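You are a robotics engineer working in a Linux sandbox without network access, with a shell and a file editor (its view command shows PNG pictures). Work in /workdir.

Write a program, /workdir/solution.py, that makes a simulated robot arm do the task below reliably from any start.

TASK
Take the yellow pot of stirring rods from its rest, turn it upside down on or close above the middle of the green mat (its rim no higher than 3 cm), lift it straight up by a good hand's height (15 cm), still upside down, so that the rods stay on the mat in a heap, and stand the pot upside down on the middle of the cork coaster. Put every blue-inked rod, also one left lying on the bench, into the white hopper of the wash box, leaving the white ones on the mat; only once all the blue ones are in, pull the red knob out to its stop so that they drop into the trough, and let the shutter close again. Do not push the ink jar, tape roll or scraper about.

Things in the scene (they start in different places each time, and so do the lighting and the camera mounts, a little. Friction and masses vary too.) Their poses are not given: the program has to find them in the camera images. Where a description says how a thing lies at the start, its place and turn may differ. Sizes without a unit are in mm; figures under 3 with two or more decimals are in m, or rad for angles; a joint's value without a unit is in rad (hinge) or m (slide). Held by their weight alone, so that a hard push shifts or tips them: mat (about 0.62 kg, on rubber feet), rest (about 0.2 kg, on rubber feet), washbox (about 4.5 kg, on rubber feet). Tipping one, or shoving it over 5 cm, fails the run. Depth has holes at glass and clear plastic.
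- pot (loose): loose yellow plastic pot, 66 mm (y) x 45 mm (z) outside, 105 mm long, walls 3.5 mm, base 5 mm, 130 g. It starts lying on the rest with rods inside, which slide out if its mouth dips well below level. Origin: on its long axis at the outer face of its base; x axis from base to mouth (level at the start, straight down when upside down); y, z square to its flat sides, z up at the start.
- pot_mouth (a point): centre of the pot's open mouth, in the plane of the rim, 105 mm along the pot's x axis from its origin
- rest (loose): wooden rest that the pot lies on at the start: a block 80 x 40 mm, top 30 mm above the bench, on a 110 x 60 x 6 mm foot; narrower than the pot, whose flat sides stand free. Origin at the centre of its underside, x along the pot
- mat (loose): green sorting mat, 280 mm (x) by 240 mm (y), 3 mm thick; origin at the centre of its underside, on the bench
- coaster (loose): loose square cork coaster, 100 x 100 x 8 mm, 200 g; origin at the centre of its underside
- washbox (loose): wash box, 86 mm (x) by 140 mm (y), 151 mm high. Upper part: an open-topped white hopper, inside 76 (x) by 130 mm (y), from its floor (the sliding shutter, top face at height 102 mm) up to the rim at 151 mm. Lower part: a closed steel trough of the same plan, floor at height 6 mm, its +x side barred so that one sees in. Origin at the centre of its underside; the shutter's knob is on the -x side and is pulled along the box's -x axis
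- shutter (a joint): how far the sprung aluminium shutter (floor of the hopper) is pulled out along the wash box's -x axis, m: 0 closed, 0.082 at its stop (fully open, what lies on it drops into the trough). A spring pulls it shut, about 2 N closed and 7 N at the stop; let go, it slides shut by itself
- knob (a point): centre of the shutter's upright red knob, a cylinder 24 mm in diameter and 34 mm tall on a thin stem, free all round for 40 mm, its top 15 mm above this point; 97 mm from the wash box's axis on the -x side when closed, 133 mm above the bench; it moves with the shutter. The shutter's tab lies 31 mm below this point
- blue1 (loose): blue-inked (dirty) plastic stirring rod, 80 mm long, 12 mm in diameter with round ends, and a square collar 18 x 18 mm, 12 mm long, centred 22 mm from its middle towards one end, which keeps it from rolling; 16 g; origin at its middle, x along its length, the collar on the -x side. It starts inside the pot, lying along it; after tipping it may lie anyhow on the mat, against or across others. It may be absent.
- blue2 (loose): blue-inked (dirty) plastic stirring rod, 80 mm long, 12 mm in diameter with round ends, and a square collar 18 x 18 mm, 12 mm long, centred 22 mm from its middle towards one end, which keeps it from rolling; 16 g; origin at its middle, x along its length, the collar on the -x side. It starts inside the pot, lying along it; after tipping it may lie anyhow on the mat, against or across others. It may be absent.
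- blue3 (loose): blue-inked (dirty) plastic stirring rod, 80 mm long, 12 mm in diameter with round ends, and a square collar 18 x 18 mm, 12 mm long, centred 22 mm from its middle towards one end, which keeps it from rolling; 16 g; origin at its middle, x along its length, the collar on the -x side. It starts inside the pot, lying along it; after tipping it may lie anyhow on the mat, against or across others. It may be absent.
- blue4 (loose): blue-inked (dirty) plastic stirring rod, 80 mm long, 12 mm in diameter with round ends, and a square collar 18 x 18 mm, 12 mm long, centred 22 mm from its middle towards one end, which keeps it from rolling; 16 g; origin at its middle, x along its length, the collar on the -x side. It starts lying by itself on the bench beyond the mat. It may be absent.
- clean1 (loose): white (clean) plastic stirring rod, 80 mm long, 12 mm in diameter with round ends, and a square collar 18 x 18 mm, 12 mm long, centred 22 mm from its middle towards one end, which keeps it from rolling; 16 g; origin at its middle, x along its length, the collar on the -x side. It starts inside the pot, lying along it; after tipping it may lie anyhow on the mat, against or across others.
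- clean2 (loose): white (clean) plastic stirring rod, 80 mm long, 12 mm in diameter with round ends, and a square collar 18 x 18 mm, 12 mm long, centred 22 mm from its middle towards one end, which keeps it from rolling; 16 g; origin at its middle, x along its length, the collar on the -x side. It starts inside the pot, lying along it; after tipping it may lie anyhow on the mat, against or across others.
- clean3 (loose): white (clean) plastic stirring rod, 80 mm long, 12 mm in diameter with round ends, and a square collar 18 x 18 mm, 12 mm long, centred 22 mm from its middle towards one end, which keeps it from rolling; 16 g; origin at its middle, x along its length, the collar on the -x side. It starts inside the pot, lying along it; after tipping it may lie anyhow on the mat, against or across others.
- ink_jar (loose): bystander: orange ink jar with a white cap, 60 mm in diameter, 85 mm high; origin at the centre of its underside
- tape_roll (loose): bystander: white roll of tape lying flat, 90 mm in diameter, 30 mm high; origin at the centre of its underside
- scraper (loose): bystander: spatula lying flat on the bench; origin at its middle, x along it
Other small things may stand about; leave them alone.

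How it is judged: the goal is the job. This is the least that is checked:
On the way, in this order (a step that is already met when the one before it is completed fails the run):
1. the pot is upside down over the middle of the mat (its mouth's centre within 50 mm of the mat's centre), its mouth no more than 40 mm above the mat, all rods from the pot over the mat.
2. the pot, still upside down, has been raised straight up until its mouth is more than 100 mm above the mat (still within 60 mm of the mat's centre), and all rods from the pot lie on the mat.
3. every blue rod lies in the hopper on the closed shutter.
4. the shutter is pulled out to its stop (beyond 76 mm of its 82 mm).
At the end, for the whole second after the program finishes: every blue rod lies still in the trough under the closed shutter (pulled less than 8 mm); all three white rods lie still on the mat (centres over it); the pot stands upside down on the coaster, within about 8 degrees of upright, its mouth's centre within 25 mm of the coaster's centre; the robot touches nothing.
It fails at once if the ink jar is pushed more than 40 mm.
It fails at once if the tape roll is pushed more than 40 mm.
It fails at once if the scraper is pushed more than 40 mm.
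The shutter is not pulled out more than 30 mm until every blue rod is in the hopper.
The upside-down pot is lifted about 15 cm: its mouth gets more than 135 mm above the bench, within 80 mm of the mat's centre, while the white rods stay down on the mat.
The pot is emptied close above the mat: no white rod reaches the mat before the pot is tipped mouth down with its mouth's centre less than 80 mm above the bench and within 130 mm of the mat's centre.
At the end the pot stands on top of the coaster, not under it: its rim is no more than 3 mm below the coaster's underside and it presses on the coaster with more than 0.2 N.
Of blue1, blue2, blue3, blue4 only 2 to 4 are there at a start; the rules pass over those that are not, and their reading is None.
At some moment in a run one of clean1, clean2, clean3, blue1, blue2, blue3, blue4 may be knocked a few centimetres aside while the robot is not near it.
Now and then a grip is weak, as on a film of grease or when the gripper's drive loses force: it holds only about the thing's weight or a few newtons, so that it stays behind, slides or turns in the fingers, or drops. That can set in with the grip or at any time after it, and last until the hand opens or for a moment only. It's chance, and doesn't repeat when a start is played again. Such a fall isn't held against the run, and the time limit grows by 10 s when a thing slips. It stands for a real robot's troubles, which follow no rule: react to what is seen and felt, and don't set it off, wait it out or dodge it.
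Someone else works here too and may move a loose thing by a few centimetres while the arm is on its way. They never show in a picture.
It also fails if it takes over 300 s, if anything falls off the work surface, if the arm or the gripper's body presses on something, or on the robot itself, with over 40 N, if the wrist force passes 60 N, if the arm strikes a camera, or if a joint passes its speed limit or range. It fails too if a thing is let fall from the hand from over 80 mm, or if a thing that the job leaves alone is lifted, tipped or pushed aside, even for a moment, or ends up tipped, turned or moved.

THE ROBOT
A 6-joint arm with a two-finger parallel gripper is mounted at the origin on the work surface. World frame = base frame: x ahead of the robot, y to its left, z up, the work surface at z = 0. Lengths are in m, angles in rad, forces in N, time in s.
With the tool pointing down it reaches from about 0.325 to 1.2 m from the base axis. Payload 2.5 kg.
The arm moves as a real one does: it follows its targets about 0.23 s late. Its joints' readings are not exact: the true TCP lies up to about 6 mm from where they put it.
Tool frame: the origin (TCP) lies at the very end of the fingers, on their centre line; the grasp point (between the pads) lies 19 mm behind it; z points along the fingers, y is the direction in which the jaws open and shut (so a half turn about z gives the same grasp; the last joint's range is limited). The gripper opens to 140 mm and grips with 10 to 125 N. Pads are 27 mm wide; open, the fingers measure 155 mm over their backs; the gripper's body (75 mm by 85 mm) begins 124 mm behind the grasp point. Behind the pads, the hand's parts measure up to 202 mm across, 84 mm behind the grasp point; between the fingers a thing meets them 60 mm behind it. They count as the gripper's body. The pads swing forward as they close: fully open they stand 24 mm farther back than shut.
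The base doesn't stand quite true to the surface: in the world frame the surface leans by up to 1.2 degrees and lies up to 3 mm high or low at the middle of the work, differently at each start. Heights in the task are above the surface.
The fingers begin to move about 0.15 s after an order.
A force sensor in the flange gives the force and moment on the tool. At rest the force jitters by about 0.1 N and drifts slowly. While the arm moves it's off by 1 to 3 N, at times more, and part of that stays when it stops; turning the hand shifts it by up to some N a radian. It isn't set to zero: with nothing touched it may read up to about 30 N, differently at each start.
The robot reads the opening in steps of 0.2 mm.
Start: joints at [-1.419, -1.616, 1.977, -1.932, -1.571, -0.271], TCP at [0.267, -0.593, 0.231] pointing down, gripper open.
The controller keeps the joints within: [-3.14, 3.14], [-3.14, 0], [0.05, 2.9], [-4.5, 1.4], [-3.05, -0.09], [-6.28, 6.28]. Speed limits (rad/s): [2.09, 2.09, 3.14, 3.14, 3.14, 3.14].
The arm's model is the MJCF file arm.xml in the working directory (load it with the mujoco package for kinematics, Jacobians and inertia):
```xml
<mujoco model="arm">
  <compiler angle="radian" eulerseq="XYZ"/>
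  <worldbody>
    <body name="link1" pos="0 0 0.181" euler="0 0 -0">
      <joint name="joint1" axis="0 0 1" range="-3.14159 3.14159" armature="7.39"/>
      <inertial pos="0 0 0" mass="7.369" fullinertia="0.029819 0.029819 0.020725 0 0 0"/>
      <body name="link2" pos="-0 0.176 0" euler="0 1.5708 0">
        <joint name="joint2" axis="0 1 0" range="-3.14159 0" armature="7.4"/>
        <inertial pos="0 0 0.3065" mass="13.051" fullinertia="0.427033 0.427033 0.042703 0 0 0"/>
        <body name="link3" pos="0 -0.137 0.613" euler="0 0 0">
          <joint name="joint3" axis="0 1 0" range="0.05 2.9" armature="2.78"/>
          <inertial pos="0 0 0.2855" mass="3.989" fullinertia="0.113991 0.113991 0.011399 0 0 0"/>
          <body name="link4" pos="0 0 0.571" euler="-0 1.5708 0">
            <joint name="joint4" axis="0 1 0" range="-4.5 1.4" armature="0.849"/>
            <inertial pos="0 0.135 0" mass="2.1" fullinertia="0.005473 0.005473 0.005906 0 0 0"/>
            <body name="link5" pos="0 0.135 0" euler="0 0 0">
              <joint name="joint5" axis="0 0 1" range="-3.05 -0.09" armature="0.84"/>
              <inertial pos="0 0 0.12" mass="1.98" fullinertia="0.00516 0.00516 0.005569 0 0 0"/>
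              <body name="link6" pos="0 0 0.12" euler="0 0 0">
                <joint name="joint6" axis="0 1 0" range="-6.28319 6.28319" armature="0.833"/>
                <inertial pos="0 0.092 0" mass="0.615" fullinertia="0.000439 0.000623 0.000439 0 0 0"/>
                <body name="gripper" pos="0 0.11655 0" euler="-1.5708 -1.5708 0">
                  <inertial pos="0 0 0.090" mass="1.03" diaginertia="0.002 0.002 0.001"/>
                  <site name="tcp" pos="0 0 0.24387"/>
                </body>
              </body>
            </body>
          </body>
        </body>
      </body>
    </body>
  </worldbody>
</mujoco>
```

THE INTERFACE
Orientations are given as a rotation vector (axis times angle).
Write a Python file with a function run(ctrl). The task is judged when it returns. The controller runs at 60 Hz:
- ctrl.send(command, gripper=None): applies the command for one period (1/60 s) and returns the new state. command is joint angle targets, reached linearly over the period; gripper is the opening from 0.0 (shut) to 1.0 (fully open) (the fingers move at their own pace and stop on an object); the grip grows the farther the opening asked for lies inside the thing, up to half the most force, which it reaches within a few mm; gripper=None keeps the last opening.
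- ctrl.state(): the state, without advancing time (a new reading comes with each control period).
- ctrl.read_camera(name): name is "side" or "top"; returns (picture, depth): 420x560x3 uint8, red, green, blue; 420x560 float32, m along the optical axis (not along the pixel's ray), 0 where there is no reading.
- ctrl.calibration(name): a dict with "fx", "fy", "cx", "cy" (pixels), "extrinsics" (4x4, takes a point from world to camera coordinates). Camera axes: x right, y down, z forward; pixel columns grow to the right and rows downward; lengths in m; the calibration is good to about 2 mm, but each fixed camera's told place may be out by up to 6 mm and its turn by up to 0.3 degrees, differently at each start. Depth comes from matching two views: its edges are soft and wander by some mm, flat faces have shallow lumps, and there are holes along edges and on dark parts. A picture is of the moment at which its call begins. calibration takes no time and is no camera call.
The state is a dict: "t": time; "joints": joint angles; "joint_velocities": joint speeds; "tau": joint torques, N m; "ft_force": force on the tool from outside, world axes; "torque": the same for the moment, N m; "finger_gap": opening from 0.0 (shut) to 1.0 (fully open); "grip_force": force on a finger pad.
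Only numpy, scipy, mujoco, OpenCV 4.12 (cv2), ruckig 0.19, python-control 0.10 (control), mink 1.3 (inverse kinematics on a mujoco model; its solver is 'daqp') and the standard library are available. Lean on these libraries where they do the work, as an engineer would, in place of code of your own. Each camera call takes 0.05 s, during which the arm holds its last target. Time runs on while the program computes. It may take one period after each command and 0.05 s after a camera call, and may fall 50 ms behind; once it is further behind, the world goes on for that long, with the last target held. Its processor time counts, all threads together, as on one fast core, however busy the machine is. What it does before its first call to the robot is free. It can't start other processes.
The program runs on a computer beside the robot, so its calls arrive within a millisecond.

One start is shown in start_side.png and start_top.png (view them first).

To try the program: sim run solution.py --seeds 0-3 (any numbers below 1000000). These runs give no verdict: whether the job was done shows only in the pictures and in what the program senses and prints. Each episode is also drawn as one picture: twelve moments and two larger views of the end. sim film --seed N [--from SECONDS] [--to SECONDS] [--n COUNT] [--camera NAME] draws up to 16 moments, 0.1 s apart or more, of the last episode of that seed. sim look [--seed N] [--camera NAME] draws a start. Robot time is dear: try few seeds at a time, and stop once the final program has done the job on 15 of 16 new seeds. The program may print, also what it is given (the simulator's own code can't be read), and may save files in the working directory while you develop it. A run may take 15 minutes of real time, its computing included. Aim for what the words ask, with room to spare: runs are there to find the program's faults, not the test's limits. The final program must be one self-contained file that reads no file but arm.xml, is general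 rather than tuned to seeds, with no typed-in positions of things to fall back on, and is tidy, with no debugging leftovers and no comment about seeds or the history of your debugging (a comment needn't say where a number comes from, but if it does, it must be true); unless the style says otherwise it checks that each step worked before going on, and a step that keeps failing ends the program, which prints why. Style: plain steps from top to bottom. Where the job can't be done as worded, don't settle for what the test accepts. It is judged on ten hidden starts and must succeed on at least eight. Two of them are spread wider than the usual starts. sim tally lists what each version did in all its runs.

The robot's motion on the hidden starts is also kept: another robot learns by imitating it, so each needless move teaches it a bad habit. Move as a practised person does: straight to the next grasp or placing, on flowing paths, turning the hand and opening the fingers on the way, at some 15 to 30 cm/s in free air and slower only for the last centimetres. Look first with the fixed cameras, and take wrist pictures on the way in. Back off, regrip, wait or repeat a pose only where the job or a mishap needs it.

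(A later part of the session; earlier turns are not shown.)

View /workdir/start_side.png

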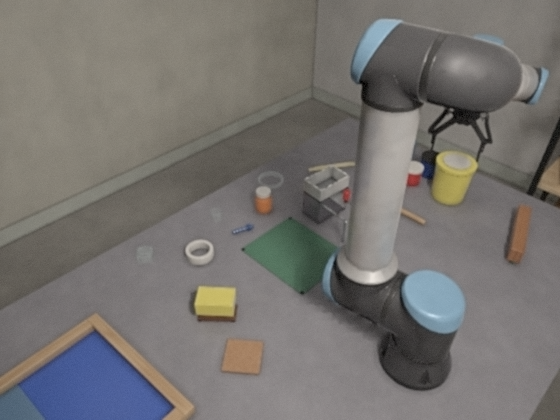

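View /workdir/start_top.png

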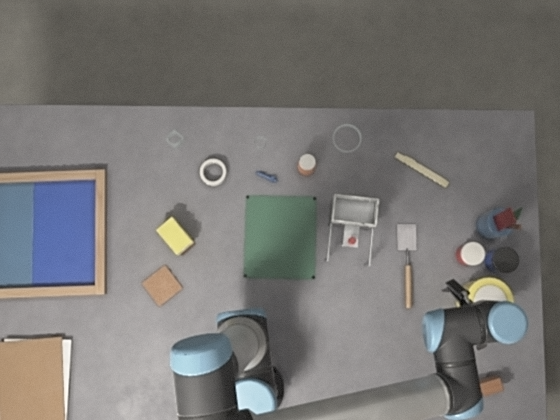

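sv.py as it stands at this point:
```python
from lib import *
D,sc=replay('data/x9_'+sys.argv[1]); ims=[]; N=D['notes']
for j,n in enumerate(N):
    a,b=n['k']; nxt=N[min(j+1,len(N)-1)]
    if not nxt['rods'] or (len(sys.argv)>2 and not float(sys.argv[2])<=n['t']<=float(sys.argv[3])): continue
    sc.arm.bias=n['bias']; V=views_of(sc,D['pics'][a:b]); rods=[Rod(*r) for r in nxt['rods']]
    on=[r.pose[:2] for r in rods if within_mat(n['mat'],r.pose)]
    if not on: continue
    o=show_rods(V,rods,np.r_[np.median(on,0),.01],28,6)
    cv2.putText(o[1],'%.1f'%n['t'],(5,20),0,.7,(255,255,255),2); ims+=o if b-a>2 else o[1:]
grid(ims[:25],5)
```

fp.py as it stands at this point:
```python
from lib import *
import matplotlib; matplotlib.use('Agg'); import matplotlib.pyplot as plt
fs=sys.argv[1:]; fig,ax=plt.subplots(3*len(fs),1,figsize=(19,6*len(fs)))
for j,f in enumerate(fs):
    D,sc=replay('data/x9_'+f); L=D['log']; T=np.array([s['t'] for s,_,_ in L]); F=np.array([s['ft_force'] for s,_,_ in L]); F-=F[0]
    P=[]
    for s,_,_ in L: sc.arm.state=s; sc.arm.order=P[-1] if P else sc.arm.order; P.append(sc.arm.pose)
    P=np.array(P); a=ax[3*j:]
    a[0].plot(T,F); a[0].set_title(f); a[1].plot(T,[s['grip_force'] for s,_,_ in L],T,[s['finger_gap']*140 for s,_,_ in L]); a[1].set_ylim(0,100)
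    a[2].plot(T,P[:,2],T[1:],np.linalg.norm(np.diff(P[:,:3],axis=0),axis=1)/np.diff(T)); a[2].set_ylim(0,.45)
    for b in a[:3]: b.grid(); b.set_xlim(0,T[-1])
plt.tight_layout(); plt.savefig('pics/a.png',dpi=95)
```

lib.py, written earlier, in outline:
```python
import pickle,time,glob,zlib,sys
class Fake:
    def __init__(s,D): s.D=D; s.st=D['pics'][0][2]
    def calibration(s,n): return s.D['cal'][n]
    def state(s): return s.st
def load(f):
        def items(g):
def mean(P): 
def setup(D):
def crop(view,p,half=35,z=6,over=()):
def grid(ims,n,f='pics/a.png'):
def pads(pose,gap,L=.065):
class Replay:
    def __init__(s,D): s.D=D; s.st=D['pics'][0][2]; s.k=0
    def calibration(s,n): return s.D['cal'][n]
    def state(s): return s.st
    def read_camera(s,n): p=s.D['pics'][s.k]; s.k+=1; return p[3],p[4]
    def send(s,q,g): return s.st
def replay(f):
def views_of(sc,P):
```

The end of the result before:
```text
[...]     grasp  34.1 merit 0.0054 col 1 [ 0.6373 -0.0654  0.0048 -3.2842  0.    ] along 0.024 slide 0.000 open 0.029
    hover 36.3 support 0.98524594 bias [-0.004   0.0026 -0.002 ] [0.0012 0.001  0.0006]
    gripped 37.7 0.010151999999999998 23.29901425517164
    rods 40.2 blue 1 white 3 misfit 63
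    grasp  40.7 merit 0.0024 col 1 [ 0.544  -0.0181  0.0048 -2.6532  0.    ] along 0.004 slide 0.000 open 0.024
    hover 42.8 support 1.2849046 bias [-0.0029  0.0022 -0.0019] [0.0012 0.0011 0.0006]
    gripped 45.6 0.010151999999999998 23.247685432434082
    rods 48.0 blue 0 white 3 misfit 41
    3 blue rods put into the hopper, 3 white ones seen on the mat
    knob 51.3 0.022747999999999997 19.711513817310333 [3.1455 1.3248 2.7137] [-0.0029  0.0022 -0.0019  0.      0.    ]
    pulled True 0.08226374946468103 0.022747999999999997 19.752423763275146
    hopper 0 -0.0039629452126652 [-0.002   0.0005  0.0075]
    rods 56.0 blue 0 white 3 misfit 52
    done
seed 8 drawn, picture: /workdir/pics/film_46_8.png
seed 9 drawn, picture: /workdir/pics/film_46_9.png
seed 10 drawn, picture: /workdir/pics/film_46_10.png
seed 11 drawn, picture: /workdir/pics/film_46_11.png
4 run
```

```bash
cd /workdir; grep -n "hold\|pot \|^seed" last.txt | cut -c1-200; python sv.py 22971; cp pics/a.png pics/b.png; python fp.py 26899 5909
```

View /workdir/pics/b.png

View /workdir/pics/a.png

```text
1:seed 8: ran (95.86 s, 0.17 s of it while the program computed)
5:    pot 35.0 [-0.0003  0.0004  0.0005  0.0041 -0.    ] (0.9405891694240706, 1654.107303623005, 3.0019341681016236) bias [-0.0051 -0.0047  0.0005  0.      0.    ] [0.0013 0.0009 0.0018]
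6:    hold 6.625 Fit(pose=array([-0.0004,  0.0009,  0.0055, -0.0656]), match=0.9428610107560327, agreement=1364.2141485290647, gain=28.634660674025504) 37.59713351726532
8:    hold 8.8417 Fit(pose=array([ 0.0011,  0.0009,  0.0074, -0.0932]), match=0.9451463385656287, agreement=1281.7054953389918, gain=53.24103611818208) 37.611932158470154
10:    hold 12.0417 Fit(pose=array([ 0.0024, -0.0008,  0.0052, -0.0293]), match=0.9274758855290506, agreement=684.5453536983728, gain=43.552815986468076) 37.65309691429138
13:    hold 15.8917 Fit(pose=array([-0.0049, -0.0001,  0.0024, -0.0652]), match=0.939725550935641, agreement=745.1262760682807, gain=42.083775314788056) 37.65466332435608
73:seed 9: ran (62.9 s, 0.18 s of it while the program computed)
77:    pot 28.0 [-0.0014 -0.0048  0.0002  0.024   0.0001] (0.94150077495433, 1297.3194909595084, 56.13155948644315) bias [-0.0027  0.0069 -0.0037  0.      0.    ] [0.0024 0.0021 0.0033]
78:    hold 6.4333 Fit(pose=array([-0.0046,  0.0022, -0.0256, -0.0419]), match=0.9395689844772077, agreement=1234.3539691880455, gain=412.11193368510925) 5.016132518649101
79:    the pot is sliding out of the fingers; taking the pot again
80:    pot 28.0 [-0.0007  0.0008 -0.0001 -0.0036 -0.    ] (0.9334300545080552, 1258.3894934041114, 3.749209046125719) bias [-0.0027  0.007  -0.004   0.      0.    ] [0.0023 0.002  0.0032]
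81:    hold 13.8667 Fit(pose=array([-0.0006,  0.0005,  0.0039, -0.0788]), match=0.9437564601132367, agreement=1235.0273619538011, gain=16.807639317945792) 35.460296273231506
83:    hold 15.85 Fit(pose=array([ 0.0048,  0.0025, -0.0041,  0.0028]), match=0.9379533566584808, agreement=1222.5575353124877, gain=89.04599932232048) 33.426103591918945
85:    hold 19.1 Fit(pose=array([ 0.0004,  0.0003,  0.0039, -0.0416]), match=0.9286870669203309, agreement=651.632099373362, gain=28.760259065801485) 33.50720465183258
88:    hold 23.7833 Fit(pose=array([-0.0061, -0.    , -0.0013, -0.0399]), match=0.9285326864896595, agreement=1245.0824110975345, gain=34.883889691370285) 33.550865650177
121:seed 10: ran (62.73 s, 0.17 s of it while the program computed)
125:    pot 35.0 [ 0.0008 -0.0009 -0.0003 -0.0079  0.    ] (0.952631721301355, 1523.8339576856088, 5.301422504835099) bias [-0.0054  0.0056 -0.0054  0.      0.    ] [0.0014 0.0011 0.002 ]
126:    hold 6.3917 Fit(pose=array([-0.0008, -0.0003,  0.0011, -0.0515]), match=0.9500684014273567, agreement=1423.616745876734, gain=4.858386108059422) 36.28183901309967
128:    hold 8.4417 Fit(pose=array([-0.0009, -0.0013,  0.0041, -0.0436]), match=0.9465695890317347, agreement=1010.8636321343193, gain=15.011826868543391) 36.30133509635925
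130:    hold 11.225 Fit(pose=array([-0.0067, -0.0012,  0.0015,  0.009 ]), match=0.9324468885795362, agreement=956.5213367583614, gain=47.213691382210996) 36.408464312553406
133:    hold 15.225 Fit(pose=array([-0.006 , -0.0001,  0.0015,  0.0422]), match=0.9363152436245612, agreement=1048.9572582912351, gain=43.083038126020334) 36.39853477478027
168:seed 11: ran (57.31 s, 0.16 s of it while the program computed)
172:    pot 35.0 [-0.0011 -0.0003  0.0002 -0.0052 -0.    ] (0.9482862169956204, 1671.0101242424496, 4.266480658323789) bias [-0.0055  0.0014  0.0017  0.      0.    ] [0.0015 0.0009 0.002 ]
173:    hold 6.175 Fit(pose=array([-0.0023,  0.0035, -0.0256, -0.0238]), match=0.9552500373387818, agreement=1678.4115206022782, gain=393.3893871978186) 3.842737041413784
174:    the pot is sliding out of the fingers; taking the pot again
175:    pot 35.0 [-0.0006  0.0005  0.0002 -0.0137 -0.0001] (0.9489353703944069, 1700.6650582352333, 2.415027422688369) bias [-0.006   0.0023  0.0019  0.      0.    ] [0.0012 0.0007 0.0017]
176:    hold 14.2083 Fit(pose=array([ 0.0004,  0.0004,  0.0045, -0.0652]), match=0.9486174817112002, agreement=1538.5028399943449, gain=22.866758772011398) 37.47841715812683
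178:    hold 16.1583 Fit(pose=array([ 0.004 , -0.0015,  0.0042, -0.0859]), match=0.9484300179203804, agreement=1310.9010142997784, gain=80.27979518894462) 37.48303771018982
180:    hold 18.925 Fit(pose=array([ 0.0022, -0.0019,  0.0044, -0.0368]), match=0.9200500790134435, agreement=843.263230166225, gain=59.16974692704488) 37.539628744125366
183:    hold 23.775 Fit(pose=array([-0.0036, -0.0004,  0.0018, -0.031 ]), match=0.9329276527674795, agreement=804.3139289375001, gain=24.665579178494887) 37.558563351631165
211:seed 8 drawn, picture: /workdir/pics/film_46_8.png
212:seed 9 drawn, picture: /workdir/pics/film_46_9.png
213:seed 10 drawn, picture: /workdir/pics/film_46_10.png
214:seed 11 drawn, picture: /workdir/pics/film_46_11.png
```

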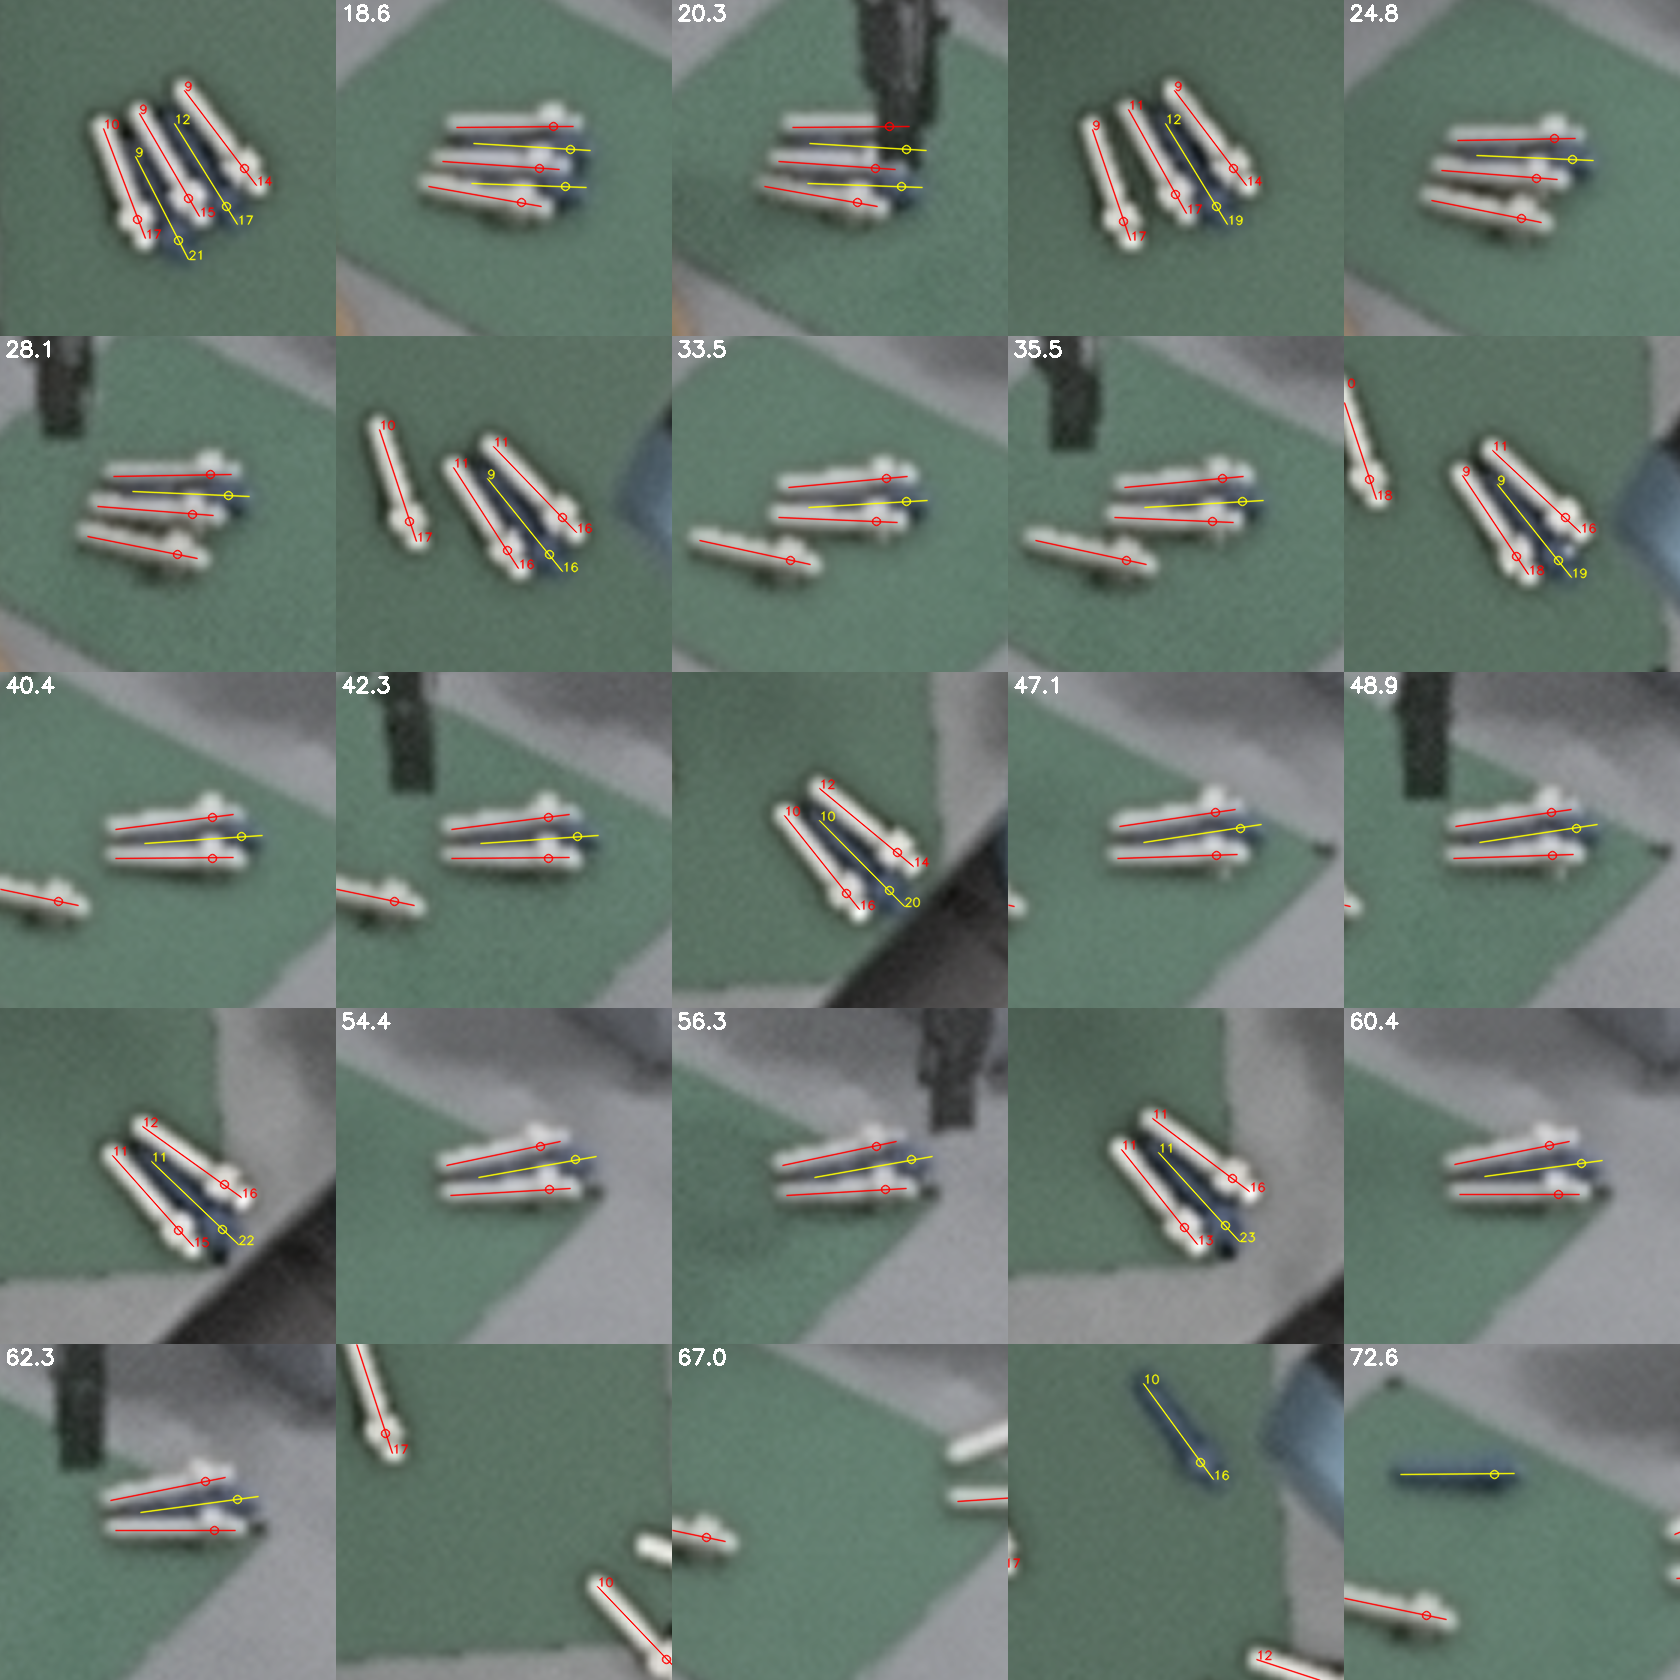

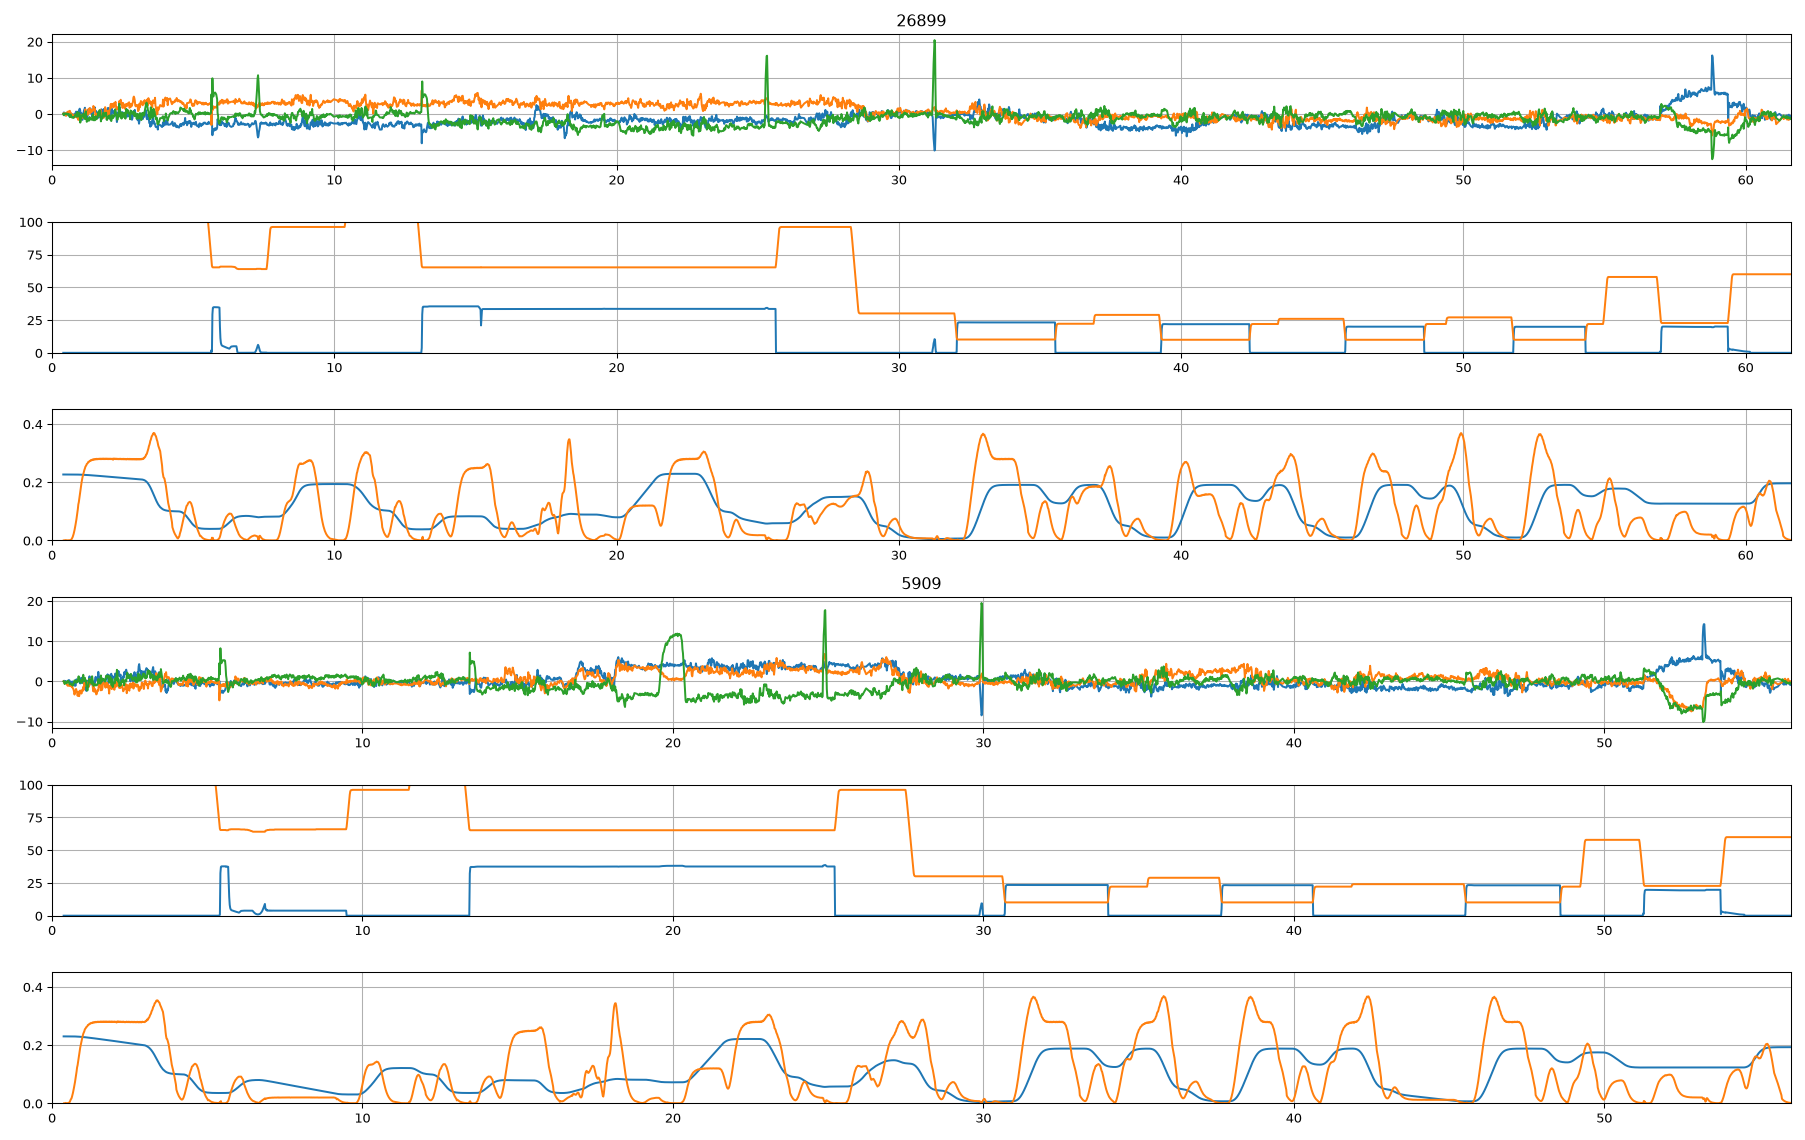

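```bash
cd /workdir; cat > t19.py <<'E'
from lib import *
ims=[]
for f,ts in (('22971',(24.8,67.0,77.6)),('24230',(25.5,33.3))):
    D,sc=replay('data/x9_'+f); N=D['notes']; print([n['mat'].round(4) for n in N[:9]])
    for t in ts:
        j=np.argmin([abs(n['t']-t) for n in N]); n=N[j]; sc.arm.bias=n['bias']; sc.arm.holding=n['holding']; sc.mat=N[j+1]['mat']; sc.pot=n['pot']; sc.grain=n['grain']
        V=views_of(sc,D['pics'][slice(*n['k'])]); F=RodFinder(sc,V); rods=[Rod(*r) for r in N[j+1]['rods']]; c=np.r_[sc.mat[:2],0]; h,z=(66,3) if f=='22971' else (33,6)
        ims+=show_rods(V,rods,c,h,z)
        for v,rv in zip(V,F.views): v.rgb=np.dstack([rv.maps[0],rv.free*.2,rv.maps[1]]).astype(np.float32)*2; ims.append(crop(v,c,h,z,[(slab(MAT_SIZE)(sc.mat),(0,255,255))]))
grid(ims,4)
E
python t19.py
```

View /workdir/pics/a.png

```text
[array([ 0.5884, -0.0475,  0.0838]), array([ 0.5884, -0.0475,  0.0838]), array([ 0.5884, -0.0475,  0.0838]), array([ 0.5884, -0.0475,  0.0838]), array([ 0.5974, -0.0353,  0.0852]), array([ 0.5974, -0.0353,  0.0852]), array([ 0.5974, -0.0353,  0.0852]), array([ 0.5974, -0.0353,  0.0852]), array([ 0.5974, -0.0353,  0.0852])]
[array([0.4217, 0.0281, 3.0335]), array([0.4217, 0.0281, 3.0335]), array([0.4217, 0.0281, 3.0335]), array([0.4217, 0.0281, 3.0335]), array([0.4217, 0.0281, 3.0335]), array([0.4217, 0.0281, 3.0335]), array([0.4217, 0.0281, 3.0335]), array([0.4217, 0.0281, 3.0335]), array([0.4217, 0.0281, 3.0335])]
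```

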